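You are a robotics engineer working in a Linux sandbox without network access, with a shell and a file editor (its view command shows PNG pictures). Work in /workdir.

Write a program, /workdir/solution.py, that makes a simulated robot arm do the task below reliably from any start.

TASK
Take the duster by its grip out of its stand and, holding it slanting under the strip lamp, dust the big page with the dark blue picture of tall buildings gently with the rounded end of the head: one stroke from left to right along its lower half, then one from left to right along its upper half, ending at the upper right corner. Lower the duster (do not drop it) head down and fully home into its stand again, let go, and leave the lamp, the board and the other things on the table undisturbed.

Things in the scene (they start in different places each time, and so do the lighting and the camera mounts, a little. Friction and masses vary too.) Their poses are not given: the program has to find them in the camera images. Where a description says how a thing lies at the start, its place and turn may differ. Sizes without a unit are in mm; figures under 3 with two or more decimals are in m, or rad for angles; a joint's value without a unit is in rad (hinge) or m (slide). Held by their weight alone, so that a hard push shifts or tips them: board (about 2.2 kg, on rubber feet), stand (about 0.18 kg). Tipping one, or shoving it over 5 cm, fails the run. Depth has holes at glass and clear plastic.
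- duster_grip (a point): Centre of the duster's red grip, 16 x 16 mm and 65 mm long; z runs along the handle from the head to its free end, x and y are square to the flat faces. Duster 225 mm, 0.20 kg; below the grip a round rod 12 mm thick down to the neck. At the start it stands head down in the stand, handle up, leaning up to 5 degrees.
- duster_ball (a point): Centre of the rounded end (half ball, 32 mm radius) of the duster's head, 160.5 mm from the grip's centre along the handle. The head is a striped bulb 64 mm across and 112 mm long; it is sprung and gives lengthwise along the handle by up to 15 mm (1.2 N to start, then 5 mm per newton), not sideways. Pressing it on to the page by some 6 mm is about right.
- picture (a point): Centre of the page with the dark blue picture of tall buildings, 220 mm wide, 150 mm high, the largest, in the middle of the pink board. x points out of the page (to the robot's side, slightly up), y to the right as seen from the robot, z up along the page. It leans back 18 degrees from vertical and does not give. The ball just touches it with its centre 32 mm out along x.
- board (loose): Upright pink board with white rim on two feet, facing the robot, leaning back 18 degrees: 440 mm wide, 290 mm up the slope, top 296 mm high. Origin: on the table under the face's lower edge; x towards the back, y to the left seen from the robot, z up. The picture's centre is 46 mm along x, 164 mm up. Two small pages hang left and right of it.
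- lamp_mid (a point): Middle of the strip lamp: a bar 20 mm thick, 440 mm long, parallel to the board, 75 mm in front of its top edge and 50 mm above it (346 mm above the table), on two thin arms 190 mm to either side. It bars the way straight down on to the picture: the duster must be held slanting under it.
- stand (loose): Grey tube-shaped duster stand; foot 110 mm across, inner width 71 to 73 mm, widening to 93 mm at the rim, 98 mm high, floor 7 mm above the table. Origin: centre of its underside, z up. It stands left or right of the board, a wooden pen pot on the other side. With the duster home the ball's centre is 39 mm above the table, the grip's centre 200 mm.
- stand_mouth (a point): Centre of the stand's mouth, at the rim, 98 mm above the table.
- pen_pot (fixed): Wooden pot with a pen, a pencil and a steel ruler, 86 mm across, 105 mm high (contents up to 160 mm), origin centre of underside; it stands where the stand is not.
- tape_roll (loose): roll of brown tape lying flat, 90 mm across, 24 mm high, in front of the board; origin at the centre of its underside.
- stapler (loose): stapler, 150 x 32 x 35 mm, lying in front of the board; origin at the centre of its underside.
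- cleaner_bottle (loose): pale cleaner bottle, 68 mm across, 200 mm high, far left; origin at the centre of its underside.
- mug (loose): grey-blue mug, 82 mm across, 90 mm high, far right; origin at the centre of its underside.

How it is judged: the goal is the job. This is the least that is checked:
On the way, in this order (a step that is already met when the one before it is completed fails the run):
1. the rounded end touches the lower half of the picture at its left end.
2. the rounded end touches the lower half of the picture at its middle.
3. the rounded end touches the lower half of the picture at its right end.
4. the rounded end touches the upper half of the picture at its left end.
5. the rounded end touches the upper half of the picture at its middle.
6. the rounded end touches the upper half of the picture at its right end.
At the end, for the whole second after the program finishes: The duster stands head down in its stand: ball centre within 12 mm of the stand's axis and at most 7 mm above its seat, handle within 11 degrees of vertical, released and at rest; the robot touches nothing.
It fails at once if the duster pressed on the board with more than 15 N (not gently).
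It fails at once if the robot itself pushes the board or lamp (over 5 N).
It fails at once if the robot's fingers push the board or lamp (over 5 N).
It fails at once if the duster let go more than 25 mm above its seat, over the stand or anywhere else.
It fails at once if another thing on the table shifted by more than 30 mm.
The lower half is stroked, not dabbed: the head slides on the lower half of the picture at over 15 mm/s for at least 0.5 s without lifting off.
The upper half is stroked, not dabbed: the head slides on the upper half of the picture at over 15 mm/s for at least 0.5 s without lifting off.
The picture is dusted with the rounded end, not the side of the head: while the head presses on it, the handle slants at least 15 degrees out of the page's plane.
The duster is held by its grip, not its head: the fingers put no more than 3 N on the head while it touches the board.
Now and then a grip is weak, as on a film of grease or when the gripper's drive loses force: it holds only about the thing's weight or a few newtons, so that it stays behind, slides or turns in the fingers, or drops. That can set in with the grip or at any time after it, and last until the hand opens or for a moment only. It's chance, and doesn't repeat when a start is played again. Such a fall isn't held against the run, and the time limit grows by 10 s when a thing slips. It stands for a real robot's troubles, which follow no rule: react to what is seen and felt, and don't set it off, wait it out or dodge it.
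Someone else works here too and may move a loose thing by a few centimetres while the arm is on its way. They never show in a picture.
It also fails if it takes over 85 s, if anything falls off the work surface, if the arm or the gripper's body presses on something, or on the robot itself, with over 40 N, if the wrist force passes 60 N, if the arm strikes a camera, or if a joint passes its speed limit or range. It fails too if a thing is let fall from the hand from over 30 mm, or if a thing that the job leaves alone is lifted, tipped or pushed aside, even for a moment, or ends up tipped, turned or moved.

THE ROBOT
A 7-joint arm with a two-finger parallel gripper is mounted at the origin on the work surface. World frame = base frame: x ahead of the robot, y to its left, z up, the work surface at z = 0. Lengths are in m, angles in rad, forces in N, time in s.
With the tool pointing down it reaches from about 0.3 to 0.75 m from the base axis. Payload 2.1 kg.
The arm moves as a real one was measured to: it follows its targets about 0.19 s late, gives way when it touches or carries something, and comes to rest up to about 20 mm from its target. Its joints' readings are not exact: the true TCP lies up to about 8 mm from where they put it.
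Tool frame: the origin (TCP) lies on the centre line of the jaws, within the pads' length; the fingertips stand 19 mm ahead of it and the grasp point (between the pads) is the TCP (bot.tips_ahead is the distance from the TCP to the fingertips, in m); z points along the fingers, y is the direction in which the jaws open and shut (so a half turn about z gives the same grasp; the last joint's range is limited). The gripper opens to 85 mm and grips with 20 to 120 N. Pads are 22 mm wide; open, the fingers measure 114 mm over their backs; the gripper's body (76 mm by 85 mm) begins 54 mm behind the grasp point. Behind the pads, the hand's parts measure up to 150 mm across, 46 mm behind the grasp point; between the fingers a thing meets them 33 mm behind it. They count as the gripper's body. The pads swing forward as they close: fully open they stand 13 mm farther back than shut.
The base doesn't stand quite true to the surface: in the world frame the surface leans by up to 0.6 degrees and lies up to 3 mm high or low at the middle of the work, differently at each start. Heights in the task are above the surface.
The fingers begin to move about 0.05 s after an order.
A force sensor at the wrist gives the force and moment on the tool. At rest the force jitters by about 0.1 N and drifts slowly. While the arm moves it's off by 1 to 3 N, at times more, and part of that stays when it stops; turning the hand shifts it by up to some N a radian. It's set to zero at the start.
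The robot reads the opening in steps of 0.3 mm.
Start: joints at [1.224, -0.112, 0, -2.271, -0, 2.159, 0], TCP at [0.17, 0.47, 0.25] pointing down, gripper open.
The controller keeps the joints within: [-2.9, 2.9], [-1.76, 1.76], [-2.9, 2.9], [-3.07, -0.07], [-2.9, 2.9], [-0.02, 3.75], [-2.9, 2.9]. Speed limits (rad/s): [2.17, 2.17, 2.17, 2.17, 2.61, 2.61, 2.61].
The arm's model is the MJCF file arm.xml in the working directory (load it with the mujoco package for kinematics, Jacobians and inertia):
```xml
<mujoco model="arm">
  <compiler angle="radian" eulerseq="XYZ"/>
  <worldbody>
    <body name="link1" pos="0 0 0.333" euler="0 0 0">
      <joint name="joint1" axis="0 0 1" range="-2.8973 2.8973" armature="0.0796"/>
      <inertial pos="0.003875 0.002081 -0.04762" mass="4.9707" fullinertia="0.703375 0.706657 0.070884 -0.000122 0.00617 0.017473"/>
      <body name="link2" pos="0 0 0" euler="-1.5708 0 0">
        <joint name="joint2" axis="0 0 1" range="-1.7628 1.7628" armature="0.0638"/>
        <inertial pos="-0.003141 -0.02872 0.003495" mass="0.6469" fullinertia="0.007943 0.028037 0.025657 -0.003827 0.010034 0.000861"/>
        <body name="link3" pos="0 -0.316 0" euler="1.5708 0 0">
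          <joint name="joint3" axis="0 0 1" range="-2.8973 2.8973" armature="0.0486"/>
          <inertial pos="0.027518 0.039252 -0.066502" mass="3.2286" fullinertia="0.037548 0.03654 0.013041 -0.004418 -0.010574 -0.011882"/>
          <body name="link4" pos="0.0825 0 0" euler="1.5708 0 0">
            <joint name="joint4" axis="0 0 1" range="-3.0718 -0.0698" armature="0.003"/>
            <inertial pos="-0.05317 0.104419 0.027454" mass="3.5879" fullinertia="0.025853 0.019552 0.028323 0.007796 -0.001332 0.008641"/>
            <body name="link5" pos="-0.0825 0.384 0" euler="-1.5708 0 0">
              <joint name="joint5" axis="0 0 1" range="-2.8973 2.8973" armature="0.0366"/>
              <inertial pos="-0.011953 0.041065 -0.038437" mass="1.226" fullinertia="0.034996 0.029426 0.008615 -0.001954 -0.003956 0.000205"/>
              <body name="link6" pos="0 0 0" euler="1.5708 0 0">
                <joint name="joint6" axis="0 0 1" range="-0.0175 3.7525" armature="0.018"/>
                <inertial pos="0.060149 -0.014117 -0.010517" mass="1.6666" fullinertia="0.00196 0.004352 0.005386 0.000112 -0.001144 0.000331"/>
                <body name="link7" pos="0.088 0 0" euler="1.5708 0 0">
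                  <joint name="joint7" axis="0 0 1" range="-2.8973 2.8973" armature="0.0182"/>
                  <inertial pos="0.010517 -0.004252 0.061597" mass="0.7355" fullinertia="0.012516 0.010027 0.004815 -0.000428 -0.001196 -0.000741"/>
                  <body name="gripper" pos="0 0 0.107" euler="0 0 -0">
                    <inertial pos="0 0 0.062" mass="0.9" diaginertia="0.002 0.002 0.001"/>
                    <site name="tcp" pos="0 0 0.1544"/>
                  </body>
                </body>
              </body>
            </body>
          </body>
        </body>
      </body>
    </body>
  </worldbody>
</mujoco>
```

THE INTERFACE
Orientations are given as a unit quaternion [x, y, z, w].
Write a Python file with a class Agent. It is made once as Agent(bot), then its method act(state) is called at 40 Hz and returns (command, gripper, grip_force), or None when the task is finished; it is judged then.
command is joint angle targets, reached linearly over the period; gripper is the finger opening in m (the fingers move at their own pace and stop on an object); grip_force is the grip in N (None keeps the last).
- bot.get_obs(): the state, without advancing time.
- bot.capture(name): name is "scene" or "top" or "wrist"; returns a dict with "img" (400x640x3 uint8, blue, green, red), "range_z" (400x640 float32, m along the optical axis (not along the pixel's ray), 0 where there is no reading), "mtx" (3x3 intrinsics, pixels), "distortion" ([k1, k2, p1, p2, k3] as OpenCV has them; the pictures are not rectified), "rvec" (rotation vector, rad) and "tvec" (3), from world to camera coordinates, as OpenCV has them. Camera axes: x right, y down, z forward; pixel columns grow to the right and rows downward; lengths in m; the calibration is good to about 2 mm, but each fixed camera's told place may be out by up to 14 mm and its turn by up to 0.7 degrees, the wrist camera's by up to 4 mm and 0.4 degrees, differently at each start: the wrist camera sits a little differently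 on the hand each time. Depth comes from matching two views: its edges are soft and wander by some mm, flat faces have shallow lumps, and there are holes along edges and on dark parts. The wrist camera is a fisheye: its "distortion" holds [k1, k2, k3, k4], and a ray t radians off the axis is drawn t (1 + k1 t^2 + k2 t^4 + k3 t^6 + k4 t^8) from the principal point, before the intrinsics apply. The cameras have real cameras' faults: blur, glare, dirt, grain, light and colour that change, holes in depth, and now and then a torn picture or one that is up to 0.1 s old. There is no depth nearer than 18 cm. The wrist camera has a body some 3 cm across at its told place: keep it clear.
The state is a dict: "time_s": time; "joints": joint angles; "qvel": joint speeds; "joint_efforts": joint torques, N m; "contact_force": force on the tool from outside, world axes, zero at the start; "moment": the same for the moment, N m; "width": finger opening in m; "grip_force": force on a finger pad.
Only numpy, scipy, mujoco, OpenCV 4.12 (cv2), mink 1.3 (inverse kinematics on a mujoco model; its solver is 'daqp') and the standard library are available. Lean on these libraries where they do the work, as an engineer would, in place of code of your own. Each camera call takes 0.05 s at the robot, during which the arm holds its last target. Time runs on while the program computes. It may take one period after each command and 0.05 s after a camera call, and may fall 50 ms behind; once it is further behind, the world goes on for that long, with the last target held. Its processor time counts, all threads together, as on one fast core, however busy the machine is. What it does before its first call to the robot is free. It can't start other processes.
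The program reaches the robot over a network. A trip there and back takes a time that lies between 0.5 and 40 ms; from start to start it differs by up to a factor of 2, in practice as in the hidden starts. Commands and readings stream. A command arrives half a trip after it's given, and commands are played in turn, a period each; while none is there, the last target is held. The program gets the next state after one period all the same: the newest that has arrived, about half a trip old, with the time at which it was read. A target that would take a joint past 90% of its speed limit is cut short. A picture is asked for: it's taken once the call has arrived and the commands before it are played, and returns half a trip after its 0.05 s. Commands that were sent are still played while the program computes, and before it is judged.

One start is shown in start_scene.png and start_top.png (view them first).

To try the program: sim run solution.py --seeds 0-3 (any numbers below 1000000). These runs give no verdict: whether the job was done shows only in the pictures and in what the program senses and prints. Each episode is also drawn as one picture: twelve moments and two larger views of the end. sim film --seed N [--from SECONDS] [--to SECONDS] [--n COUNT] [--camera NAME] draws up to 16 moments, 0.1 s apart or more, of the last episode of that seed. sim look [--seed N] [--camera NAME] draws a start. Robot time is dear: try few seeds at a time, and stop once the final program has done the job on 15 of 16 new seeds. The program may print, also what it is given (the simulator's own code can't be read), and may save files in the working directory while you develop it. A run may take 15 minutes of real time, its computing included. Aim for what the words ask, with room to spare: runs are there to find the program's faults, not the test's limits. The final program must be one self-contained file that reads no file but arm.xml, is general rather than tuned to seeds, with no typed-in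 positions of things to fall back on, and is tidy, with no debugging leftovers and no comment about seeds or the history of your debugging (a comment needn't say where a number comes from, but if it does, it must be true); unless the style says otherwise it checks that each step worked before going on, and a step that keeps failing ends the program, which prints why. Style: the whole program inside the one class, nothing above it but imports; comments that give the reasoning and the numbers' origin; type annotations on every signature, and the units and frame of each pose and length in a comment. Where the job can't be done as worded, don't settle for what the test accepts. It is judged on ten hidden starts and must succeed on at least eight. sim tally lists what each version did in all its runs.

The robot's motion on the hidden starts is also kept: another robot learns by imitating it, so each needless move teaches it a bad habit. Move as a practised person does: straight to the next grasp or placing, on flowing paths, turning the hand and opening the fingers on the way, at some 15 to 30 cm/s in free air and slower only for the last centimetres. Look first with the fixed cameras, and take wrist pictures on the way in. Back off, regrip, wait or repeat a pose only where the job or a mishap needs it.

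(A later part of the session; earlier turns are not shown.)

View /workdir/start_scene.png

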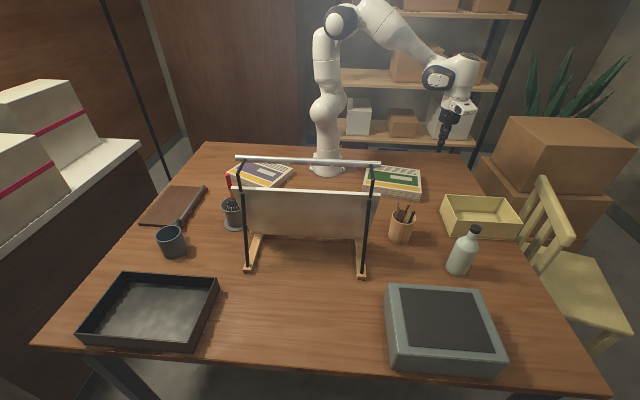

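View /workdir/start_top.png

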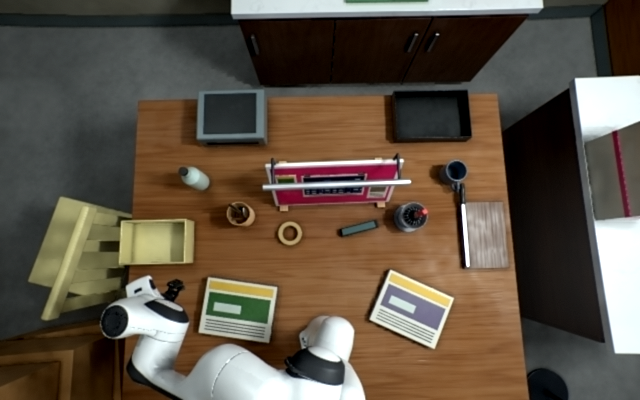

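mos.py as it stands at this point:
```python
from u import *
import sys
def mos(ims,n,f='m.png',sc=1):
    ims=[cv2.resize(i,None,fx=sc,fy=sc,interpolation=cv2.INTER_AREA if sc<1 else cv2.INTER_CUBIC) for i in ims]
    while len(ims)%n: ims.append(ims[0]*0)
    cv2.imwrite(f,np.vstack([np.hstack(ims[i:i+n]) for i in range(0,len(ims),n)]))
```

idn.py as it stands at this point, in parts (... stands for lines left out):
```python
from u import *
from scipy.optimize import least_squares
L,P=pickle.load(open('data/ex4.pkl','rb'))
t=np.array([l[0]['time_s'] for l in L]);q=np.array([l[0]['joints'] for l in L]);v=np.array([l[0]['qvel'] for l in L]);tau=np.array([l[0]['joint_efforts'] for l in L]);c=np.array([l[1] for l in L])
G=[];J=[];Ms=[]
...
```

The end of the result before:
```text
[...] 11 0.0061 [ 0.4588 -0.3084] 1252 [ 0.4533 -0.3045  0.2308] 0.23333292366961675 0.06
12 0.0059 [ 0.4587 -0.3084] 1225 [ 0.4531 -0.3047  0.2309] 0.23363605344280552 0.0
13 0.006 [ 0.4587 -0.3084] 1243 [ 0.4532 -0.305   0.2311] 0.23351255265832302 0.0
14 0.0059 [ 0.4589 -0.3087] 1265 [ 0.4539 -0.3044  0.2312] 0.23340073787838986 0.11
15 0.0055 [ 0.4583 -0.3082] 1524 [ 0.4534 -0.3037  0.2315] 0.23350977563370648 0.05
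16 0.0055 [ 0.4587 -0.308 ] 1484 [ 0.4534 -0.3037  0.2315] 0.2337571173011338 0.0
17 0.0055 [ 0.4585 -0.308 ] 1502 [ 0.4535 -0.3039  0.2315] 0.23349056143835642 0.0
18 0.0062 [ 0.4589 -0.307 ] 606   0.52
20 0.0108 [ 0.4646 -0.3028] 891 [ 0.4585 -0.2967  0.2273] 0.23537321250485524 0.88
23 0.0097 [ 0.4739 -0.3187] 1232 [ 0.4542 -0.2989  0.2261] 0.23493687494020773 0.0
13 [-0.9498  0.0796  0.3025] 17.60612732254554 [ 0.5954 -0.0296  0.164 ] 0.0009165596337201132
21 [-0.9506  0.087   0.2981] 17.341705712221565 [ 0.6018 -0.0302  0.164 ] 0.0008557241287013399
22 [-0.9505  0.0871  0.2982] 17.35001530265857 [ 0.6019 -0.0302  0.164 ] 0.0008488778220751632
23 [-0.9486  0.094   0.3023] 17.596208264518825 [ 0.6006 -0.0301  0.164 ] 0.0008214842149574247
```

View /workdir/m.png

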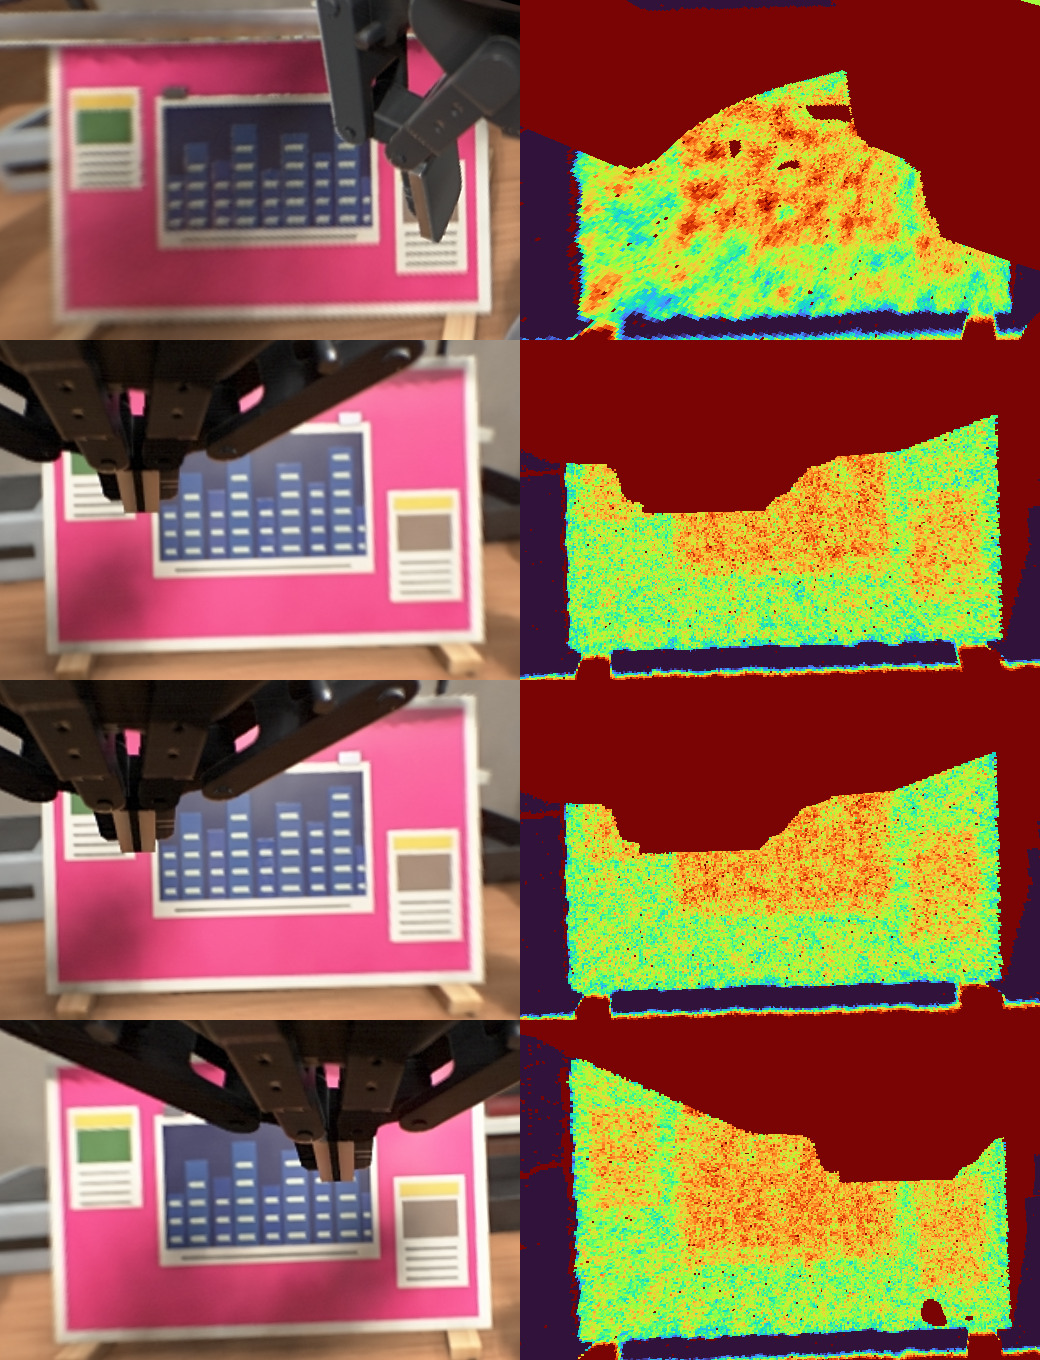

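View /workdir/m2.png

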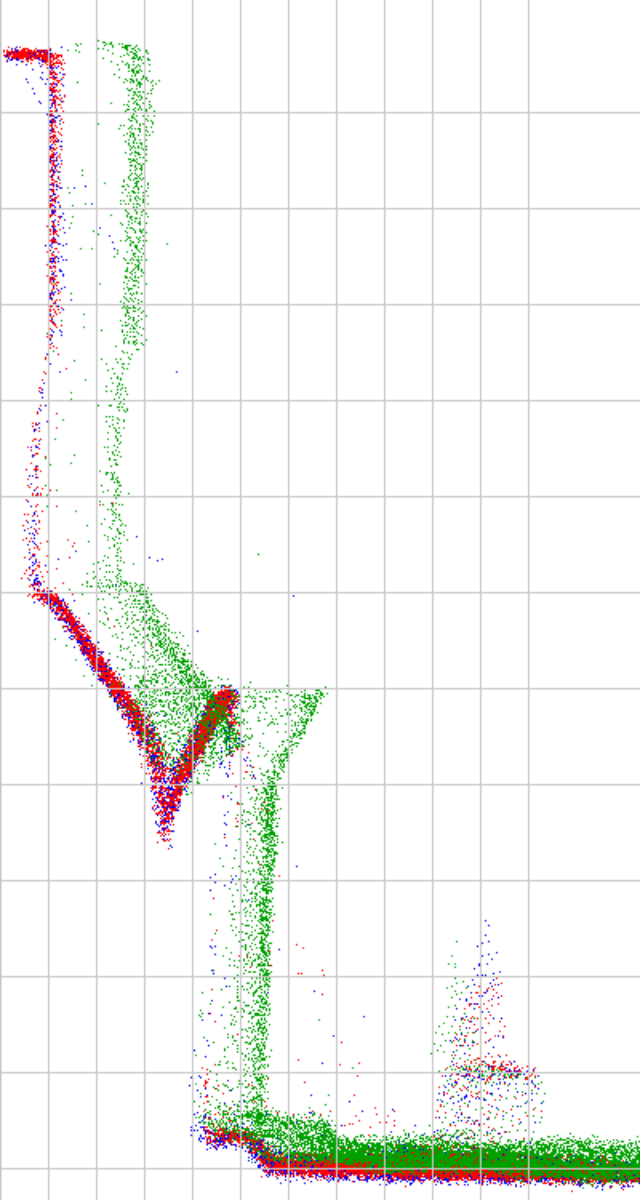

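```bash
cd /workdir; cat > solution.py <<'E'
from collections import deque
from collections.abc import Callable, Generator
from typing import Any, NamedTuple

import cv2
import mink
import mujoco
import numpy as np
from scipy import ndimage
from scipy.optimize import least_squares
from scipy.spatial.transform import Rotation


class Agent:
    """Takes the duster from its stand, strokes the picture twice and puts the duster back.

    The job is one generator, `_job`; each `yield` in it lets one control period pass.

    Units are m, rad, s and N. Frames:
      world    the robot's base.
      tool     at the TCP, z along the fingers, y across the jaws; the camera sits on the -x side.
      page     at the picture's centre, x out of the page, y to the right, z up along it.
      duster   at the ball's centre, z along the handle to the grip.
    A "pose" is six numbers: the world position of the steered point (the TCP, or the ball while
    the duster is held), the tool's tilt from straight down (a level rotation vector, 2 numbers)
    and its roll. Tilt and roll count from the vertical plane through the base and that point, so
    the hand swings along with the arm and the wrist's joints stay near their middles.
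    """

    Steps = Generator[None, None, Any]

    class Slipped(Exception):
        """The duster has moved in the fingers or left them."""

    class GiveUp(Exception):
        """A step keeps failing; the message says which."""

    class View(NamedTuple):
        """One picture with its depth."""
        image: np.ndarray   # blue, green, red
        rays: np.ndarray    # per pixel, camera frame, z = 1
        points: np.ndarray  # per pixel, world, m; NaN without depth
        eye: np.ndarray     # the camera's place, world, m
        turn: np.ndarray    # camera axes to world axes

    class Duster(NamedTuple):
        """Where the duster is, in the world or the tool frame."""
        ball: np.ndarray    # the ball's centre, m
        axis: np.ndarray    # unit vector from the ball to the grip

    class Page(NamedTuple):
        """The page frame."""
        centre: np.ndarray  # world, m
        axes: np.ndarray    # page axes to world axes

    # Sizes from the task's description, m.
    BALL_RADIUS = 0.032
    GRIP_ALONG = 0.1605           # ball centre to grip centre
    GRIP_HALF = (0.008, 0.008, 0.0325)
    SEAT_HEIGHT = 0.039           # ball centre above the table, duster home
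    RIM_HEIGHT = 0.098
    BOARD_HALF_WIDTH = 0.22
    # Measured in wrist pictures, m: the pink face inside its white rim, and the page's thickness.
    PINK_WIDTH = 0.417
    PINK_BELOW_CENTRE = 0.140
    PAGE_PROUD = 0.002
    # Outlines as (radius, height) in m; the task's sizes, filled in from wrist depth pictures.
    DUSTER_OUTLINE = ((0, -0.032), (0.012, -0.0296), (0.0226, -0.0226), (0.0296, -0.012),
                      (0.032, 0), (0.032, 0.036), (0.030, 0.046), (0.0255, 0.057), (0.010, 0.080),
                      (0.006, 0.080), (0.006, 0.128), (0.0088, 0.128), (0.0088, 0.193), (0, 0.193))
    STAND_OUTLINE = ((0, -0.01), (0.055, -0.01), (0.055, 0.007), (0.039, 0.007), (0.039, 0.078),
                     (0.0495, 0.097), (0.0465, 0.099), (0.036, 0.080), (0.036, 0.007), (0, 0.007))
    OUTLINE_CELL = 0.0005         # grid of the distance maps, m
    OUTLINE_FLOOR = -0.08         # height of their first row, m
    # Balls that cover the hand: x, y, z in the tool frame and radius, m. Knuckles, body, camera.
    HAND = np.array([(0, 0.05, -0.046, 0.024), (0, -0.05, -0.046, 0.024), (0, 0, -0.09, 0.047),
                     (0, 0, -0.2, 0.055), (-0.071, 0.006, -0.124, 0.025)])

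    # The arm's servo, fitted to logged torques: springs and dampers at the joints and at the
    # flange, dry friction (N m), and the delay from a command to its effect in the readings (s).
    JOINT_SPRING = np.diag([40., 30., 50., 25., 35., 25., 10.])
    JOINT_DAMPER = np.diag([4.5, 6., 6., 5.5, 3.3, 2.5, 1.1])
    FLANGE_SPRING = np.diag([400.] * 3 + [15.] * 3)
    FLANGE_DAMPER = np.diag([42.] * 3 + [2.2] * 3)
    FRICTION = np.array([0.9, 1.0, 0.85, 1.0, 0.8, 0.7, 0.5])
    DELAY = 0.105
    PERIOD = 0.025
    GAIN = 0.5                    # outer loop; low, because of the delay
    TRIM_RATE = 2.5               # its integral gain, 1/s

    # Choices.
    CRUISE = 0.28                 # m/s in free air
    STROKE_SPEED = 0.09           # m/s on the page
    TURN_SPEED = 1.1              # rad/s, half the joints' limit
    OPENING = 0.058               # m: 21 mm of room each side of the grip, and a slimmer hand
    GRIP_FORCE = 80.0             # N: the slanting duster twists the pads
    HOLD_ALONG = GRIP_ALONG + 0.009  # ball to TCP, m: pads wholly on the grip, palm 9 mm clear
    SLANT = np.radians(45)        # handle from vertical: 63 degrees off the page, 5 cm off the lamp
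    PRESS = 0.0065                # m along the handle, of the head's 15 mm of give
    STANDOFF = 0.03               # m between ball and page off the strokes
    CARRY_HEIGHT = 0.17           # ball centre above the table, m: 4 cm clear of the stand's rim
    # Where each stroke starts and ends: (y, z) in the page frame, m. The page is +-0.11 by
    # +-0.075; the second rises to the corner but stays clear of the clips on the top edge.
    STROKES = (((-0.096, -0.0375), (0.096, -0.0375)), ((-0.096, 0.0375), (0.098, 0.052)))
    TRIES = 4

    def __init__(self, bot: Any) -> None:
        self.bot = bot
        self.model = mujoco.MjModel.from_xml_path("arm.xml")
        self.probe = mujoco.MjData(self.model)
        self.arm = mink.Configuration(self.model)
        self.reach = mink.FrameTask("tcp", "site", position_cost=1.0, orientation_cost=0.3)
        # A weak, damped pull keeps the elbow upright without sudden swings at a straight wrist.
        self.posture = mink.PostureTask(self.model, cost=[0, 0, 0.01, 0, 0.003, 0, 0], gain=0.05)
        self.posture.set_target(np.zeros(7))
        self.limits = [mink.ConfigurationLimit(self.model, min_distance_from_limits=0.06)]
        self.duster_map = self._distance_map(self.DUSTER_OUTLINE)
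        self.stand_map = self._distance_map(self.STAND_OUTLINE)
        self.rays: dict[str, np.ndarray] = {}

        self.page: Agent.Page | None = None
        self.stand: np.ndarray | None = None      # centre of its underside, world, m
        self.held: Agent.Duster | None = None     # tool frame
        self.strokes_done = 0

        self.state = bot.get_obs()
        self.now = self.state["time_s"]
        self.arm.update(self.state["joints"])
        self.tip = np.zeros(3)                    # the steered point, tool frame, m
        self.origin = self._pose(*self._tool(self.arm.q))
        self.legs: list[tuple[float, float, float, np.ndarray]] = []  # start, time, ramp, change
        self.lead = 0.0
        self.trail = deque([(self.now - self.PERIOD, self.arm.q)], maxlen=16)
        self.speed = np.zeros(7)
        self.acceleration = np.zeros(7)
        self.trim = np.zeros(7)
        self.opening = self.state["width"]
        self.steps = self._job()

    def act(self, state: dict[str, Any]) -> tuple[np.ndarray, float, float] | None:
        self.state, self.now = state, state["time_s"]
        try:
            next(self.steps)
        except StopIteration:
            return None
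        except self.GiveUp as why:
            print(f"Stopped: {why}")
            return None
        return self._servo(), self.opening, self.GRIP_FORCE

    #JOB

    # ------------------------------------------------------------------ seeing

    def _capture(self, name: str) -> View:
        shot = self.bot.capture(name)
        self.state = self.bot.get_obs()
        self.now = self.state["time_s"]
        depth = shot["range_z"]
        if name not in self.rays:
            # The lens is smooth, so every fourth ray is computed and the rest interpolated.
            rows, columns = depth.shape
            grid = np.dstack(np.meshgrid(np.arange(1.5, columns, 4), np.arange(1.5, rows, 4)))
            undistort = cv2.fisheye.undistortPoints if name == "wrist" else cv2.undistortPoints
            flat = undistort(grid.reshape(-1, 1, 2), shot["mtx"], shot["distortion"])
            flat = cv2.resize(flat.reshape(grid.shape), (columns, rows))
            self.rays[name] = np.dstack([flat, np.ones_like(depth)]).astype(np.float32)
        turn = cv2.Rodrigues(shot["rvec"])[0].T
        eye = -turn @ shot["tvec"]
        local = self.rays[name] * np.where(depth > 0, depth, np.float32("nan"))[..., None]
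        points = cv2.transform(local, np.c_[turn, eye])
        return self.View(shot["img"], self.rays[name], points, eye, turn)

    def _glance(self, name: str = "wrist") -> Steps:
        """A picture on the move. The target rests for about 0.09 s meanwhile, so it is first
        sent half that far ahead, and the arm glides on."""
        self.lead = 0.045
        yield
        self.lead = 0.0
        return self._capture(name)

    @staticmethod
    def _near(points: np.ndarray, place: np.ndarray, radius: float) -> np.ndarray:
        """Mask of the points within a level distance (m) of a place."""
        return (points[..., 0] - place[0]) ** 2 + (points[..., 1] - place[1]) ** 2 < radius ** 2

    @staticmethod
    def _thin(points: np.ndarray, count: int) -> np.ndarray:
        return points[::len(points) // count + 1]

    @classmethod
    def _plane(cls, points: np.ndarray) -> tuple[np.ndarray, np.ndarray]:
        """A point on, and the upward normal of, the plane on which most of the points lie."""
        points = kept = cls._thin(points, 2000).astype(float)
        for _ in range(6):
            middle = kept.mean(0)
            normal = np.linalg.eigh(np.cov(kept.T))[1][:, 0]
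            off = np.abs((points - middle) @ normal)
            kept = points[off < 2.5 * np.median(off)]
        return middle, normal * np.sign(normal[2])

    def _overview(self) -> View:
        """A top picture, with heights counted from the table: the camera's error in pitch and
        height, up to 2 cm, drops out."""
        view = self._capture("top")
        sample = view.points[::4, ::4]
        table = self._near(sample, np.array([0.5, 0]), 0.45) & (np.abs(sample[..., 2]) < 0.04)
        middle, normal = self._plane(sample[table])
        view.points[..., 2] = view.points @ normal.astype(np.float32) - middle @ normal
        return view

    @staticmethod
    def _redness(image: np.ndarray) -> np.ndarray:
        """(R - G) / (R + G) less a share of the blue-green difference: high on the grip, and
        low both on wood and the orange rod (too little blue) and on the pink board (too much)."""
        blue, green, red = cv2.split(image.astype(np.float32))
        return (red - green - 1.5 * np.abs(blue - green)) / (red + green + 20)

    def _find_page(self, view: View, slack: float) -> Page | None:
        """The page frame, from the pink face's plane and its lower and side edges. None unless
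        the face shows its full width to within `slack` (m)."""
        hue, saturation, value = cv2.split(cv2.cvtColor(view.image, cv2.COLOR_BGR2HSV))
        pink = (hue >= 155) & (saturation > 100) & (value > 35)
        points = view.points[pink]
        known = np.abs(points[:, 2] - 0.16) < 0.15
        known &= self._near(points, np.zeros(2), 1.0) & (points[:, 0] > 0.3)
        if known.sum() < 300:
            return None
        known &= self._near(points, np.median(points[known], 0), 0.4)
        middle, out = self._plane(points[known])
        if abs(np.arcsin(out[2]) - np.radians(18)) > np.radians(5):
            return None
        right = np.cross([0, 0, 1], out)
        right /= np.linalg.norm(right)
        sheet = np.c_[right, np.cross(out, right)]
        # Patches of pink that lie on the plane count whole, with their pixels that have no depth.
        labels = cv2.connectedComponents(pink.astype(np.uint8))[1][pink]
        on_plane = known & (np.abs((points - middle) @ out) < 0.008)
        votes = np.bincount(labels[on_plane], minlength=labels.max() + 1)
        rays = view.rays[pink][votes[labels] > 0.1 * votes.max()] @ view.turn.T
        hits = view.eye + rays * ((middle - view.eye) @ out / (rays @ out))[:, None]
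        flat = (hits - middle) @ sheet
        corners = cv2.boxPoints(cv2.minAreaRect(flat.astype(np.float32)))
        lower = corners[np.argsort(corners[:, 1])[:2]]
        left_end, right_end = middle + lower[np.argsort(lower[:, 0])] @ sheet.T
        width = np.linalg.norm(right_end - left_end)
        right = (right_end - left_end) / width
        if abs(width - self.PINK_WIDTH) > slack or abs(right[2]) > 0.06:
            return None
        up = np.cross(out, right)
        centre = (left_end + right_end) / 2 + self.PINK_BELOW_CENTRE * up + self.PAGE_PROUD * out
        return self.Page(centre, np.c_[out, right, up])

    def _find_upright_grip(self, view: View) -> np.ndarray | None:
        """The place (world, m) of the biggest red patch at the standing grip's height, in a top
        picture; the board's face and anything out of reach are left out."""
        rows, columns = np.nonzero(np.abs(view.points[..., 2] - 0.2) < 0.045)
        points = view.points[rows, columns]
        beside = self._board_gap(points) > 0.02
        red = self._redness(view.image[rows, columns][None])[0] > 0.12
        points = points[beside & red & self._near(points, np.zeros(2), 0.85)]
        if len(points) < 5:
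            return None
        close = np.linalg.norm(points[:, None, :2] - points[None, :, :2], axis=2) < 0.02
        return np.median(points[close[close.sum(1).argmax()]], 0).astype(float)

    def _distance_map(self, outline: tuple[tuple[float, float], ...]) -> np.ndarray:
        """Signed distance (m) to a turned shape, on a grid of height by radius."""
        corners = (np.array(outline) - (0, self.OUTLINE_FLOOR)) / self.OUTLINE_CELL
        solid = np.zeros((700, 260), np.uint8)
        cv2.fillPoly(solid, [np.round(corners).astype(np.int32)], 1)
        signed = ndimage.distance_transform_edt(1 - solid) - ndimage.distance_transform_edt(solid)
        return ndimage.gaussian_filter(signed + 0.5, 1) * self.OUTLINE_CELL

    def _distance(self, shape: np.ndarray, points: np.ndarray, base: np.ndarray,
                  axis: np.ndarray) -> np.ndarray:
        """Signed distances (m) from points to a turned shape that stands at `base` along `axis`."""
        offsets = points - base
        height = offsets @ axis
        radius = np.sqrt(np.abs(np.einsum("ij,ij->i", offsets, offsets) - height ** 2))
        cells = np.array([height - self.OUTLINE_FLOOR, radius]) / self.OUTLINE_CELL
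        return ndimage.map_coordinates(shape, cells, order=1, mode="nearest")

    def _find_stand(self, view: View, guess: np.ndarray, duster: Duster | None = None
                    ) -> np.ndarray | None:
        """The centre of the stand's underside (world, m), within 7 cm of `guess`. `duster` (world)
        is the one in the hand, whose points are left out."""
        points = view.points[self._near(view.points, guess, 0.14)]
        if duster is not None:
            points = points[self._distance(self.duster_map, points, *duster) > 0.006]
        table = points[np.abs(points[:, 2]) < 0.025, 2]
        if len(table) < 100:
            return None
        level = np.median(table)
        # Points of the funnel vote for the centres that would put them on it.
        funnel = self._thin(points[np.abs(points[:, 2] - level - 0.092) < 0.009], 300)
        if len(funnel) < 40:
            return None
        steps = np.arange(-0.07, 0.0701, 0.004)
        centres = np.dstack(np.meshgrid(steps, steps)).reshape(-1, 2)
        centres = (centres[np.hypot(*centres.T) < 0.07] + guess[:2]).astype(np.float32)
        radii = np.hypot(centres[:, :1] - funnel[:, 0], centres[:, 1:] - funnel[:, 1])
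        wanted = 0.047 - 0.55 * (level + self.RIM_HEIGHT - funnel[:, 2])
        start = np.r_[centres[(np.abs(radii - wanted) < 0.0035).sum(1).argmax()], level]
        wall = self._near(points, start, 0.057) & ~self._near(points, start, 0.034)
        wall = self._thin(points[wall & (np.abs(points[:, 2] - level - 0.06) < 0.045)], 500)
        if len(wall) < 40:
            return None
        up = np.array([0., 0., 1.])
        fit = least_squares(
            lambda base: np.r_[self._distance(self.stand_map, wall, base, up), base[2] - level],
            start, loss="cauchy", f_scale=0.0015, x_scale=0.001, xtol=1e-4, max_nfev=15)
        good = wall[np.abs(fit.fun[:-1]) < 0.003] - fit.x
        sectors = np.unique(np.floor(np.arctan2(good[:, 1], good[:, 0]) / np.radians(20)))
        return fit.x if len(good) > 0.6 * len(wall) and len(sectors) >= 7 else None

    def _fit_duster(self, points: np.ndarray, guess: Duster, pivot: np.ndarray | None = None
                    ) -> tuple[Duster, float]:
        """The duster fitted to depth points, and the share of them that lie on it. The handle is
        drawn to `pivot` (m, the points' frame), if given: the head alone fixes its slant poorly."""
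        points = self._thin(points, 500)
        across = np.linalg.svd(guess.axis[None])[2][1:]

        def moved(change: np.ndarray) -> Agent.Duster:
            axis = guess.axis + change[3:] @ across / self.GRIP_ALONG
            return self.Duster(guess.ball + change[:3], axis / np.linalg.norm(axis))

        def misfit(change: np.ndarray) -> np.ndarray:
            duster = moved(change)
            off = self._distance(self.duster_map, points, *duster)
            off = 0.002 * np.sign(off) * np.sqrt(np.log1p((off / 0.002) ** 2))  # Cauchy loss
            if pivot is None:
                return off
            return np.r_[off, 2 * np.cross(pivot - duster.ball, duster.axis)]

        duster = moved(least_squares(misfit, np.zeros(5), x_scale=0.005, ftol=1e-3, max_nfev=15).x)
        return duster, np.mean(np.abs(self._distance(self.duster_map, points, *duster)) < 0.003)

    def _find_standing(self, view: View, stand: np.ndarray) -> Duster | None:
        """The duster (world) in the stand at `stand` (world, m)."""
        points = view.points[self._near(view.points, stand, 0.034)]
        points = points[np.abs(points[:, 2] - stand[2] - 0.18) < 0.095]
        handle = points[points[:, 2] > stand[2] + 0.15]
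        if len(handle) < 30:
            return None
        ball = stand + (0, 0, self.SEAT_HEIGHT)
        axis = np.median(handle, 0) - ball
        duster, share = self._fit_duster(points, self.Duster(ball, axis / np.linalg.norm(axis)))
        return duster if share > 0.7 and duster.axis[2] > 0.97 else None

    def _find_flat(self, view: View, duster: Duster) -> np.ndarray | None:
        """The normal (world) of one of the grip's flat faces: the turn about the handle at which
        the box's outline best matches the red patch. Depth is too soft to show it."""
        centre = duster.ball + self.GRIP_ALONG * duster.axis
        seen = (centre - view.eye) @ view.turn
        rays = view.rays[::4, ::4]
        nearest = np.abs(rays[..., 0] - seen[0] / seen[2]) + np.abs(rays[..., 1] - seen[1] / seen[2])
        row, column = 4 * np.array(np.unravel_index(nearest.argmin(), nearest.shape))
        window = np.s_[max(row - 50, 0):row + 50, max(column - 50, 0):column + 50]
        # Three times finer, so that the edge is traced between the pixels.
        redness, rays = (cv2.resize(part, None, fx=3, fy=3) for part in
                         (self._redness(view.image[window]), view.rays[window]))
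        level = np.median(redness[np.linalg.norm(rays - seen / seen[2], axis=2) < 0.004 / seen[2]])
        patch = (redness > (level + np.median(redness)) / 2).astype(np.uint8)
        patch = cv2.morphologyEx(patch, cv2.MORPH_OPEN, np.ones((7, 7), np.uint8))
        contours = cv2.findContours(patch, cv2.RETR_EXTERNAL, cv2.CHAIN_APPROX_NONE)[0]
        if level < 0.1 or not contours:
            return None
        edge = self._thin(max(contours, key=cv2.contourArea)[:, 0], 150)
        edge = rays[edge[:, 1], edge[:, 0], :2]
        first, second = np.linalg.svd(duster.axis[None])[2][1:]
        box = np.array(np.meshgrid(*[(-half, half) for half in self.GRIP_HALF])).reshape(3, 8).T
        costs = []
        spins = np.radians(np.arange(0, 90, 3))
        for spin in spins:
            flat = np.cos(spin) * first + np.sin(spin) * second
            corners = (centre + box @ [flat, np.cross(duster.axis, flat), duster.axis]
                       - view.eye) @ view.turn
            hull = cv2.convexHull((corners[:, :2] / corners[:, 2:]).astype(np.float32))[:, 0]
            normals = (np.roll(hull, -1, 0) - hull) @ [[0, -1], [1, 0]]
            normals /= np.linalg.norm(normals, axis=1)[:, None]
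            # A free shift and swelling of the outline absorb the fit's error and the blur.
            slack = np.zeros(3)
            for _ in range(4):
                outside = (edge - slack[:2]) @ normals.T - np.sum(hull * normals, 1) - slack[2]
                off = outside.max(1) * seen[2] / 0.0005  # in half millimetres at the grip
                weight = 1 / np.sqrt(1 + off ** 2)
                slopes = np.c_[normals[outside.argmax(1)], np.ones(len(edge))]
                slack += np.linalg.lstsq(slopes * weight[:, None], outside.max(1) * weight)[0]
            costs.append(np.mean(np.log1p(off ** 2)) + (slack[2] * seen[2] / 0.002) ** 2)
        spin = spins[np.argmin(costs)]
        self.dbg = costs, edge, patch, window
        return np.cos(spin) * first + np.sin(spin) * second if min(costs) < 1.2 else None

    def _board_gap(self, points: np.ndarray) -> np.ndarray:
        """Level distance (m) from world points to the outline of board and lamp seen from above:
        from 5 cm before the picture's centre (the face's lower edge) to 7 cm behind it."""
        front, right = self._board_directions()
        offsets = points - self.page.centre
        ahead = np.abs(offsets @ front + 0.01) - 0.06
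        aside = np.abs(offsets @ right) - self.BOARD_HALF_WIDTH
        return np.hypot(ahead.clip(0), aside.clip(0)) + np.minimum(np.maximum(ahead, aside), 0)

    def _board_directions(self) -> tuple[np.ndarray, np.ndarray]:
        """Level unit vectors (world) out of the board's front and along it to the right."""
        front = self.page.axes[:, 0] * (1, 1, 0)
        front /= np.linalg.norm(front)
        return front, np.cross([0, 0, 1], front)

    # ------------------------------------------------------------------ moving

    def _tool(self, joints: np.ndarray) -> tuple[np.ndarray, np.ndarray]:
        """The TCP (world, m) and the tool's axes for joint angles."""
        self.probe.qpos[:] = joints
        mujoco.mj_kinematics(self.model, self.probe)
        return self.probe.site_xpos[0].copy(), self.probe.site_xmat[0].reshape(3, 3).copy()

    @staticmethod
    def _axes(pose: np.ndarray) -> np.ndarray:
        """The tool's axes (tool to world) in a pose."""
        swing, tilt, roll = (cv2.Rodrigues(np.array(turn, float))[0] for turn in (
            (0, 0, np.arctan2(pose[1], pose[0])), (pose[3], pose[4], 0), (0, 0, pose[5])))
        return swing @ tilt @ roll @ np.diag([1., -1., -1.])

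    def _pose(self, tcp: np.ndarray, axes: np.ndarray) -> np.ndarray:
        """The pose with the TCP at `tcp` (world, m) and these tool axes."""
        point = tcp + axes @ self.tip
        turn = Rotation.from_matrix(self._axes(np.r_[point, 0, 0, 0]) @ np.diag([1, -1, -1])).inv()
        turn = turn * Rotation.from_matrix(axes @ np.diag([1, -1, -1]))
        _, _, z, w = turn.as_quat(canonical=True)
        roll = 2 * np.arctan2(z, w)
        return np.r_[point, (turn * Rotation.from_rotvec([0, 0, -roll])).as_rotvec()[:2], roll]

    def _planned(self, time: float = np.inf) -> np.ndarray:
        """The planned pose at a time (by default, in the end): the sum of the legs. Each has a
        steady speed between two smooth ramps, so legs whose ramps overlap round their corner."""
        def ramped(since: float, ramp: float) -> float:
            part = min(max(since / ramp, 0.0), 1.0)
            return ramp * (part ** 3 - part ** 4 / 2) + max(since - ramp, 0.0)

        pose = self.origin.copy()
        for start, duration, ramp, change in self.legs:
            since = min(time - start, duration + ramp)
            pose += change * (ramped(since, ramp) - ramped(since - duration, ramp)) / duration
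        return pose

    def _move(self, pose: np.ndarray, speed: float = CRUISE, ramp: float = 0.4) -> None:
        """Adds a leg to `pose` at `speed` (m/s), blended with the end of the one before."""
        change = pose - self._planned()
        duration = max(np.linalg.norm(change[:3]) / speed,
                       np.linalg.norm(change[3:]) / self.TURN_SPEED, ramp)
        start = max([self.now] + [begin + time for begin, time, _, _ in self.legs])
        self.legs.append((start, duration, ramp, change))

    def _shift(self, change: np.ndarray, time: float = 0.2) -> None:
        """Corrects the whole plan by `change` (world, m), from now on."""
        time = max(time, np.linalg.norm(change) / 0.1)
        self.legs.insert(0, (self.now, time, time, np.r_[change, 0, 0, 0]))

    def _halt(self) -> None:
        """Drops the plan and slows to a stop within 0.2 s."""
        pose = self._planned(self.now)
        velocity = (self._planned(self.now + 0.01) - pose) / 0.01
        # The second half of a leg that is at full speed just now.
        self.origin = pose - 0.1 * velocity
        self.legs = [(self.now - 0.2, 0.2, 0.2, 0.2 * velocity)]

    def _steer(self, tip: np.ndarray) -> None:
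        """Makes `tip` (tool frame, m) the steered point. The plan must have run out."""
        pose = self._planned()
        axes = self._axes(pose)
        tcp = pose[:3] - axes @ self.tip
        self.tip = tip
        self.origin, self.legs = self._pose(tcp, axes), []

    def _left(self) -> float:
        """Seconds until the plan runs out."""
        return max([0.0] + [start + time + ramp - self.now for start, time, ramp, _ in self.legs])

    def _until(self, done: Callable[[], bool]) -> Steps:
        """Follows the plan until `done`, minding that the duster stays in the fingers."""
        while not done():
            yield
            if self.held is not None and self.state["width"] < 0.009:
                raise self.Slipped

    def _follow(self, left: float = 0.0) -> Steps:
        """Follows the plan until `left` seconds of it remain."""
        yield from self._until(lambda: self._left() <= left)

    def _wait(self, time: float) -> Steps:
        end = self.now + time
        yield from self._until(lambda: self.now >= end)

    def _servo(self) -> np.ndarray:
        """Joint targets that make the soft arm keep to the plan: the plan's joints, plus the
        spring stretch that damping, inertia, friction and the load need, plus feedback."""
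        time = max(self.now + self.lead, self.trail[-1][0] + 0.005)
        pose = self._planned(time)
        axes = self._axes(pose)
        self.reach.set_target(mink.SE3.from_rotation_and_translation(
            mink.SO3.from_matrix(axes), pose[:3] - axes @ self.tip))
        for _ in range(2):
            velocity = mink.solve_ik(self.arm, [self.reach, self.posture], self.PERIOD, "daqp",
                                     damping=1e-4, limits=self.limits)
            self.arm.integrate_inplace(velocity, self.PERIOD)
        joints = self.arm.q
        step = time - self.trail[-1][0]
        speed = (joints - self.trail[-1][1]) / step
        self.acceleration += 0.6 * ((speed - self.speed) / max(step, self.PERIOD) - self.acceleration)
        self.speed = speed
        self.trail.append((time, joints))

        data = self.arm.data
        jacobian, at_load = np.zeros((6, 7)), np.zeros((3, 7))
        flange = self.model.body("gripper").id
        mujoco.mj_jacBody(self.model, data, jacobian[:3], jacobian[3:], flange)
        mujoco.mj_crb(self.model, data)
        torque = np.zeros(7)
        mujoco.mj_mulM(self.model, data, torque, self.acceleration)
        torque += (self.JOINT_DAMPER + jacobian.T @ self.FLANGE_DAMPER @ jacobian) @ speed
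        torque += 0.9 * self.FRICTION * np.tanh(speed / 0.02)
        if self.held is not None:
            # The duster's 2 N, taken to act half way from the TCP to the ball.
            mujoco.mj_jac(self.model, data, at_load, None, pose[:3] - axes @ self.tip / 2, flange)
            torque += 2.0 * at_load[2]
        spring = self.JOINT_SPRING + jacobian.T @ self.FLANGE_SPRING @ jacobian

        times, trail = zip(*self.trail)
        due = np.array([np.interp(self.now - self.DELAY, times, one) for one in np.array(trail).T])
        error = due - self.state["joints"]
        # The trim is bounded so that a blocked arm leans on the obstacle only lightly.
        self.trim += self.TRIM_RATE * self.PERIOD * error.clip(-0.02, 0.02)
        self.trim = self.trim.clip(-0.05, 0.05)
        target = joints + np.linalg.solve(spring, torque) + self.GAIN * error + self.trim
        return target.clip(self.model.jnt_range[:, 0] + 0.02, self.model.jnt_range[:, 1] - 0.02)
E
cat > plant.py <<'E'
from u import *
import importlib,solution,time
class Bot:
    def __init__(s,fs=1.,delay=.085):
        s.m=mujoco.MjModel.from_xml_path('arm.xml');s.m.opt.timestep=.00125;s.m.dof_frictionloss[:]=np.array([.9,1.1,.85,1,.85,.73,.53])*fs
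        s.m.dof_solimp[:,:2]=.9999;s.m.dof_solref[:,0]=.003;s.m.opt.noslip_iterations=3
        s.d=mujoco.MjData(s.m);s.d.qpos[:]=[1.224,-.112,0,-2.271,0,2.159,0];s.T=[0];s.C=[s.d.qpos.copy()];s.delay=delay;s.log=[]
    def get_obs(s): return dict(time_s=s.d.time,joints=s.d.qpos.copy(),width=.016,qvel=s.d.qvel.copy())
    def run(s,T,c=None):
        s.T.append(s.d.time+T);s.C.append(s.C[-1] if c is None else c)
        Ts=s.T[-12:];Cs=np.array(s.C[-12:])
        for _ in range(round(T/.00125)):
            mujoco.mj_step1(s.m,s.d);j=np.zeros((6,7));mujoco.mj_jacBody(s.m,s.d,j[:3],j[3:],8)
            u=np.array([np.interp(s.d.time-s.delay,Ts,x) for x in Cs.T])
            K=np.diag([37,28,52,25,35,25,9.5])+j.T@np.diag([405]*3+[15]*3)@j;D=np.diag([5,6.3,6.8,5.8,3.3,2.6,1.1])+j.T@np.diag([44]*3+[2.3]*3)@j
            s.d.qfrc_applied[:]=s.d.qfrc_bias+K@(u-s.d.qpos)-D@s.d.qvel-np.array([-.4,-1.3,.35,1.1,-.18,0,0]);mujoco.mj_step2(s.m,s.d)
class A(solution.Agent):
    def _capture(s,n): s.bot.run(.0875);s.state=s.bot.get_obs();s.now=s.state['time_s']
    def _job(s):
        s._move(np.r_[.42,-.3,.35,0,0,.3]);yield from s._follow(.5);yield from s._glance()
        s._move(np.r_[.45,-.32,.275,0,0,.6],.12);yield from s._follow(.5);yield from s._glance()
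        s._move(np.r_[.45,-.32,.21,0,0,.6],.1);yield from s._follow();yield from s._wait(.7)
        s._steer(np.r_[0,0,.17]);s._move(s._planned()+[0,0,.13,0,0,0],.2);s._move(np.r_[.5,.08,.15,0,-.785,0]);s._move(np.r_[.58,.08,.14,0,-.785,0],.08)
        s._move(np.r_[.58,-.12,.14,0,-.785,0],.09);yield from s._follow(1.5);yield from s._glance();yield from s._follow();yield from s._wait(1)
if __name__=='__main__':
  for fs,dl,show in((1,.085,1),(1.3,.105,0),(.7,.07,0)):
    b=Bot(fs,dl);a=A(b);n=0;E=[]
    while (c:=a.act(b.get_obs())) is not None:
        b.run(.025,c[0]);p,R=fk(b.d.qpos);e=(p+R@a.tip-a._planned(b.d.time-a.DELAY)[:3])*1e3;n+=1;E.append(e)
        if show and n%8==0: print('%.2f'%b.d.time,e.round(1),b.d.qpos.round(2),abs(b.d.qvel).max().round(2))
    E=np.array(E);print(fs,dl,E.std(0),abs(E[-130:]).max(0))
E
python plant.py
cat > t3.py <<'E'
from mos import *
import solution,time
class FB:
    def get_obs(s): return dict(time_s=0,joints=np.array([1.224,-.112,0,-2.271,0,2.159,0]),width=.085)
    def capture(s,n): return s.c
class A(solution.Agent):
    def _job(s): yield
b=FB();a=A(b)
if __name__=='__main__':
  for i in range(8):
    b.c=load(i)['top'];t=time.process_time();v=a._overview();a.page=a._find_page(v,.03);print(i,a.page.centre,a.page.axes[:,0],a.page.axes[:,1],a._find_upright_grip(v),round(time.process_time()-t,3))
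  L,P=pickle.load(open('data/ex4.pkl','rb'))
  for k in range(2,24):
    b.c=P[k];T=[time.process_time()];v=a._capture('wrist');T.append(time.process_time());pg=a._find_page(v,.012);T.append(time.process_time())
    st=a._find_stand(v,np.array([.44,-.29,0]));T.append(time.process_time());du=fl=None
    if st is not None: du=a._find_standing(v,st)
    T.append(time.process_time())
    if du: fl=a._find_flat(v,du)
    T.append(time.process_time())
    print(k,pg and pg.centre,st,du and du.ball,du and du.axis,None if fl is None else (np.degrees(np.arctan2(fl[1],fl[0])).round()%90,np.round([min(a.dbg[0]),max(a.dbg[0])],2)),(np.diff(T)*1e3).round())
E
python t3.py
```

```text
0.20 [-0.5  0.6 -1. ] [ 1.22 -0.11 -0.   -2.27  0.    2.16 -0.  ] 0.06
0.40 [-2.6  3.9 -5.5] [ 1.21 -0.16 -0.02 -2.33  0.    2.16 -0.  ] 0.52
0.60 [-0.4  2.3 -3.7] [ 1.15 -0.3  -0.04 -2.45 -0.01  2.15 -0.02] 0.74
0.80 [-0.8  1.  -1.3] [ 1.07 -0.44 -0.05 -2.55 -0.02  2.11 -0.03] 0.65
1.00 [-1.5  1.5 -1.7] [ 0.98 -0.56 -0.07 -2.63 -0.04  2.07 -0.03] 0.56
1.20 [-1.   1.2 -1.8] [ 0.86 -0.66 -0.09 -2.68 -0.06  2.01 -0.03] 0.63
1.40 [-1.   0.9 -1.1] [ 0.73 -0.75 -0.11 -2.71 -0.08  1.96 -0.03] 0.71
1.60 [-1.2  0.7 -0.5] [ 0.58 -0.8  -0.13 -2.72 -0.1   1.92 -0.03] 0.76
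1.80 [-1.6  0.2 -0.9] [ 0.43 -0.82 -0.15 -2.71 -0.12  1.9  -0.05] 0.78
2.00 [-2.  -0.3  0.4] [ 0.27 -0.8  -0.17 -2.68 -0.13  1.89 -0.06] 0.74
2.20 [-2.8  0.1  0.9] [ 0.13 -0.74 -0.19 -2.62 -0.13  1.9  -0.08] 0.68
2.40 [-2.1 -0.8  0.3] [ 0.   -0.64 -0.2  -2.55 -0.13  1.91 -0.1 ] 0.62
2.60 [-1.7 -0.9 -0. ] [-0.12 -0.54 -0.21 -2.45 -0.11  1.92 -0.14] 0.57
2.80 [-1.8 -0.5  0.3] [-0.23 -0.42 -0.21 -2.34 -0.09  1.93 -0.18] 0.61
3.09 [-1.5 -1.9 -0.4] [-0.34 -0.24 -0.22 -2.15 -0.05  1.92 -0.25] 0.68
3.29 [-0.3 -2.4  1.3] [-0.43 -0.13 -0.19 -2.05 -0.03  1.92 -0.31] 0.37
3.49 [-0.2 -0.7  1.3] [-0.47 -0.09 -0.15 -2.04 -0.01  1.96 -0.39] 0.48
3.78 [-0.4 -1.6 -0.3] [-0.5  -0.02 -0.12 -2.05 -0.    2.03 -0.53] 0.45
3.98 [ 0.1 -1.8  0.3] [-0.53  0.02 -0.09 -2.06  0.    2.07 -0.6 ] 0.23
4.18 [-0.3 -0.7  0.3] [-0.55  0.04 -0.07 -2.09  0.    2.12 -0.61] 0.25
4.38 [-0.7 -0.6  0.1] [-0.57  0.06 -0.05 -2.11  0.    2.17 -0.61] 0.25
4.58 [-0.6 -0.9 -1.1] [-0.58  0.08 -0.04 -2.14  0.    2.22 -0.61] 0.16
4.78 [-0.2 -0.8 -1.3] [-0.59  0.09 -0.03 -2.14  0.    2.23 -0.61] 0.04
4.98 [-0.1 -0.7 -1.3] [-0.6   0.09 -0.02 -2.14  0.    2.23 -0.61] 0.03
5.18 [-0.1 -0.6 -1.3] [-0.6   0.09 -0.02 -2.14  0.    2.23 -0.61] 0.02
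5.38 [-0.  -0.5 -1.3] [-0.6   0.09 -0.02 -2.14  0.    2.23 -0.61] 0.01
5.57 [-0.2 -0.5 -1.3] [-0.61  0.09 -0.01 -2.14  0.    2.23 -0.61] 0.01
5.77 [ 0.5 -0.9 -2.6] [-0.61  0.08 -0.01 -2.13  0.    2.21 -0.61] 0.27
5.97 [ 0.5 -0.6  0.8] [-0.61  0.03 -0.01 -2.09  0.    2.12 -0.61] 0.54
6.17 [-0.2  0.3  2.3] [-0.61 -0.01 -0.01 -2.03  0.    2.02 -0.61] 0.48
6.37 [ 0.5 -2.1  0.7] [-0.61 -0.04  0.   -1.98  0.    1.95 -0.59] 0.36
6.57 [ 1.  -1.1  0.1] [-0.58 -0.18  0.03 -2.14  0.01  2.04 -0.53] 1.31
6.77 [-0.   1.5 -0.8] [-0.5  -0.39  0.06 -2.39  0.03  2.2  -0.46] 1.12
6.97 [-0.3 -1.3 -0.2] [-0.41 -0.56  0.08 -2.6   0.06  2.34 -0.41] 0.94
7.17 [-0.2 -2.1 -1.2] [-0.31 -0.71  0.09 -2.77  0.1   2.48 -0.35] 0.84
7.37 [ 0.1 -1.8 -1.1] [-0.19 -0.84  0.1  -2.93  0.14  2.62 -0.3 ] 0.77
7.57 [13.3 24.9 15.5] [-0.31 -0.97  0.5  -2.99  0.88  2.65 -0.69] 7.49
7.77 [-39.2  47.  -87.7] [-0.85 -1.38  1.13 -3.    1.65  1.91 -0.97] 1.83
7.97 [  5.5 -12.1 -14.3] [-0.5  -1.01  0.88 -3.    1.54  2.59 -1.02] 1.7
8.17 [-2.9 -1.9  4.9] [-0.38 -0.98  0.86 -3.01  1.56  2.72 -1.03] 0.59
8.37 [-7.8 -7.3  1.9] [-0.3  -0.81  0.77 -2.97  1.56  2.89 -1.09] 1.06
8.57 [-4.7 -7.9 -0.4] [-0.18 -0.61  0.62 -2.89  1.58  3.05 -1.2 ] 0.85
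8.77 [-1.  -3.4  1.3] [-0.07 -0.48  0.5  -2.81  1.64  3.16 -1.31] 0.6
8.97 [-0.1  1.   2.6] [ 0.01 -0.42  0.4  -2.77  1.7   3.21 -1.4 ] 0.43
9.18 [-0.8  0.2  2.2] [ 0.06 -0.42  0.33 -2.77  1.72  3.24 -1.43] 0.31
9.38 [-1.9 -0.1  0.3] [ 0.07 -0.41  0.28 -2.77  1.74  3.25 -1.46] 0.17
9.58 [-1.5  1.2  0.9] [ 0.07 -0.41  0.25 -2.76  1.75  3.27 -1.48] 0.09
9.86 [-0.8  1.1  0.8] [ 0.04 -0.41  0.24 -2.76  1.77  3.27 -1.5 ] 0.14
10.06 [-0.2  2.3  0.1] [ 0.01 -0.4   0.24 -2.75  1.78  3.27 -1.52] 0.16
10.26 [ 0.8  1.9 -0.5] [-0.03 -0.39  0.24 -2.74  1.79  3.27 -1.53] 0.18
10.46 [ 0.8  0.8 -0.8] [-0.06 -0.38  0.24 -2.73  1.8   3.27 -1.54] 0.18
10.66 [ 0.5  0.1 -0.4] [-0.1  -0.38  0.24 -2.72  1.81  3.27 -1.56] 0.19
10.86 [ 0.2  0.1 -0.1] [-0.14 -0.37  0.25 -2.71  1.82  3.27 -1.57] 0.2
11.06 [-0.  -1.1 -0.1] [-0.17 -0.36  0.25 -2.7   1.84  3.27 -1.59] 0.12
11.26 [-0.3 -1.7 -0.1] [-0.18 -0.36  0.25 -2.69  1.84  3.27 -1.59] 0.0
11.46 [-0.3 -1.7 -0.1] [-0.18 -0.36  0.25 -2.69  1.84  3.27 -1.59] 0.0
11.66 [-0.3 -1.7 -0.1] [-0.18 -0.36  0.25 -2.69  1.84  3.27 -1.59] 0.0
11.86 [-0.3 -1.7 -0.1] [-0.18 -0.36  0.25 -2.69  1.84  3.27 -1.59] 0.0
12.06 [-0.3 -1.7 -0.1] [-0.18 -0.36  0.25 -2.69  1.84  3.27 -1.59] 0.0
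1 0.085 [4.282  6.4786 9.558 ] [1.9094 2.4363 2.6294]
1.3 0.105 [ 4.8947  7.9851 10.3327] [5.5926 4.7443 2.711 ]
0.7 0.07 [4.266  6.0872 9.0925] [1.8599 2.5558 2.8947]
0 [ 0.577  -0.1426  0.1684] [-0.9444  0.1118  0.3093] [-0.1229 -0.9923 -0.0165] [ 0.554  -0.4373  0.2029] 0.062
1 [0.5477 0.0581 0.1601] [-0.9468 -0.0693  0.3142] [ 0.0748 -0.9972  0.0054] [ 0.4227 -0.35    0.1947] 0.04
2 [ 0.6541 -0.023   0.1717] [-0.9513  0.0903  0.2948] [-0.0976 -0.9952 -0.01  ] [ 0.5041 -0.3578  0.1979] 0.04
3 [ 0.5516 -0.0209  0.171 ] [-0.9538 -0.0186  0.3   ] [ 0.0212 -0.9998  0.0057] [ 0.4432 -0.3948  0.1991] 0.04
4 [ 0.5885 -0.0337  0.1597] [-0.9431  0.1024  0.3164] [-0.109  -0.994  -0.0032] [ 0.443  -0.2962  0.1951] 0.039
5 [ 0.6407 -0.0331  0.1603] [-0.9518 -0.0049  0.3068] [-0.0059 -0.9994 -0.0342] [0.4512 0.2853 0.2091] 0.034
6 [ 0.6799 -0.0248  0.1632] [-0.9494  0.0158  0.3136] [-0.0203 -0.9997 -0.0111] [0.5253 0.2659 0.1977] 0.044
7 [ 0.5782 -0.13    0.1661] [-0.954   0.0567  0.2943] [-0.0624 -0.998  -0.0103] [0.5645 0.2676 0.1977] 0.032
2 None None None None None [75. 23.  2.  0.  0.]
3 None None None None None [ 3. 22.  1.  0.  0.]
4 [ 0.6145 -0.0247  0.1709] None None None None [ 3. 23.  3.  0.  0.]
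5 [ 0.6102 -0.0174  0.1723] [ 0.4748 -0.2907  0.006 ] None None None [ 4. 31. 35.  7.  0.]
6 None [ 0.472  -0.295   0.0097] [ 0.4729 -0.2945  0.0475] [-0.0127 -0.0213  0.9997] None [ 8. 21. 29. 21. 68.]
7 None [ 0.4697 -0.3004  0.0108] [ 0.4699 -0.3004  0.0487] [-0.0116  0.0006  0.9999] None [ 4. 24. 25. 20. 58.]
8 None [ 0.4665 -0.3037  0.0092] [ 0.4668 -0.3031  0.0487] [-0.0062  0.0065  1.    ] None [ 4. 27. 27. 23. 66.]
9 [ 0.5998 -0.0344  0.172 ] [ 0.4621 -0.3042  0.0079] None None None [ 4. 27. 21.  3.  0.]
10 [ 0.5961 -0.0354  0.1707] [ 0.4587 -0.3066  0.0064] [ 0.4591 -0.3079  0.0462] [-0.0012  0.0129  0.9999] (np.float64(62.0), array([1.15, 3.11])) [ 4. 26. 32. 15. 61.]
11 [ 0.5944 -0.0378  0.1692] [ 0.4577 -0.3077  0.0055] [ 0.457  -0.3085  0.0454] [0.003  0.0109 0.9999] (np.float64(70.0), array([0.74, 2.46])) [ 4. 27. 18. 17. 62.]
12 [ 0.5943 -0.0382  0.1693] [ 0.4578 -0.3076  0.0056] [ 0.4568 -0.309   0.0453] [0.0014 0.0154 0.9999] (np.float64(70.0), array([0.55, 2.47])) [ 4. 26. 22. 19. 62.]
13 [ 0.5942 -0.0384  0.1691] [ 0.4577 -0.3075  0.0055] [ 0.4569 -0.3083  0.0454] [0.0017 0.0105 0.9999] (np.float64(70.0), array([0.62, 2.51])) [ 4. 28. 18. 15. 63.]
14 [ 0.5943 -0.0377  0.1693] [ 0.4579 -0.308   0.0053] [ 0.457  -0.3083  0.0454] [0.0023 0.0125 0.9999] (np.float64(70.0), array([0.64, 2.54])) [ 4. 24. 19. 16. 60.]
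15 [ 0.594  -0.0367  0.1688] [ 0.4574 -0.3071  0.0049] [ 0.4567 -0.3083  0.045 ] [0.0043 0.0151 0.9999] (np.float64(70.0), array([0.6 , 2.58])) [ 5. 25. 19. 17. 51.]
16 [ 0.5941 -0.0369  0.1691] [ 0.4575 -0.3071  0.0049] [ 0.4566 -0.3083  0.0451] [0.0041 0.016  0.9999] (np.float64(70.0), array([0.64, 2.59])) [ 4. 30. 21. 20. 63.]
17 [ 0.5937 -0.0372  0.1689] [ 0.4575 -0.3071  0.0052] [ 0.4568 -0.3077  0.045 ] [0.0015 0.0094 1.    ] (np.float64(70.0), array([0.69, 2.48])) [ 4. 28. 23. 20. 59.]
18 None [ 0.4555 -0.3038  0.0083] None None None [ 5. 28. 32.  3.  0.]
19 None None None None None [ 4. 25.  5.  0.  0.]
20 [ 0.6014 -0.0351  0.1738] [ 0.4625 -0.3032  0.0164] [ 0.4643 -0.3036  0.0523] [-0.0016  0.0115  0.9999] None [ 5. 26. 27. 21. 66.]
21 [ 0.6043 -0.0306  0.1786] [ 0.4664 -0.3     0.0171] [ 0.4664 -0.3011  0.0562] [-0.0073  0.0176  0.9998] None [ 4. 28. 20. 23. 53.]
22 [ 0.6042 -0.0301  0.178 ] [ 0.4667 -0.2998  0.0174] [ 0.4665 -0.2998  0.056 ] [-0.0048  0.0042  1.    ] None [ 4. 31. 21. 22. 55.]
23 [ 0.5998 -0.0374  0.1705] [ 0.4585 -0.3052  0.011 ] [ 0.4593 -0.3078  0.0513] [0.0072 0.0244 0.9997] None [ 7. 30. 30. 22. 61.]
```

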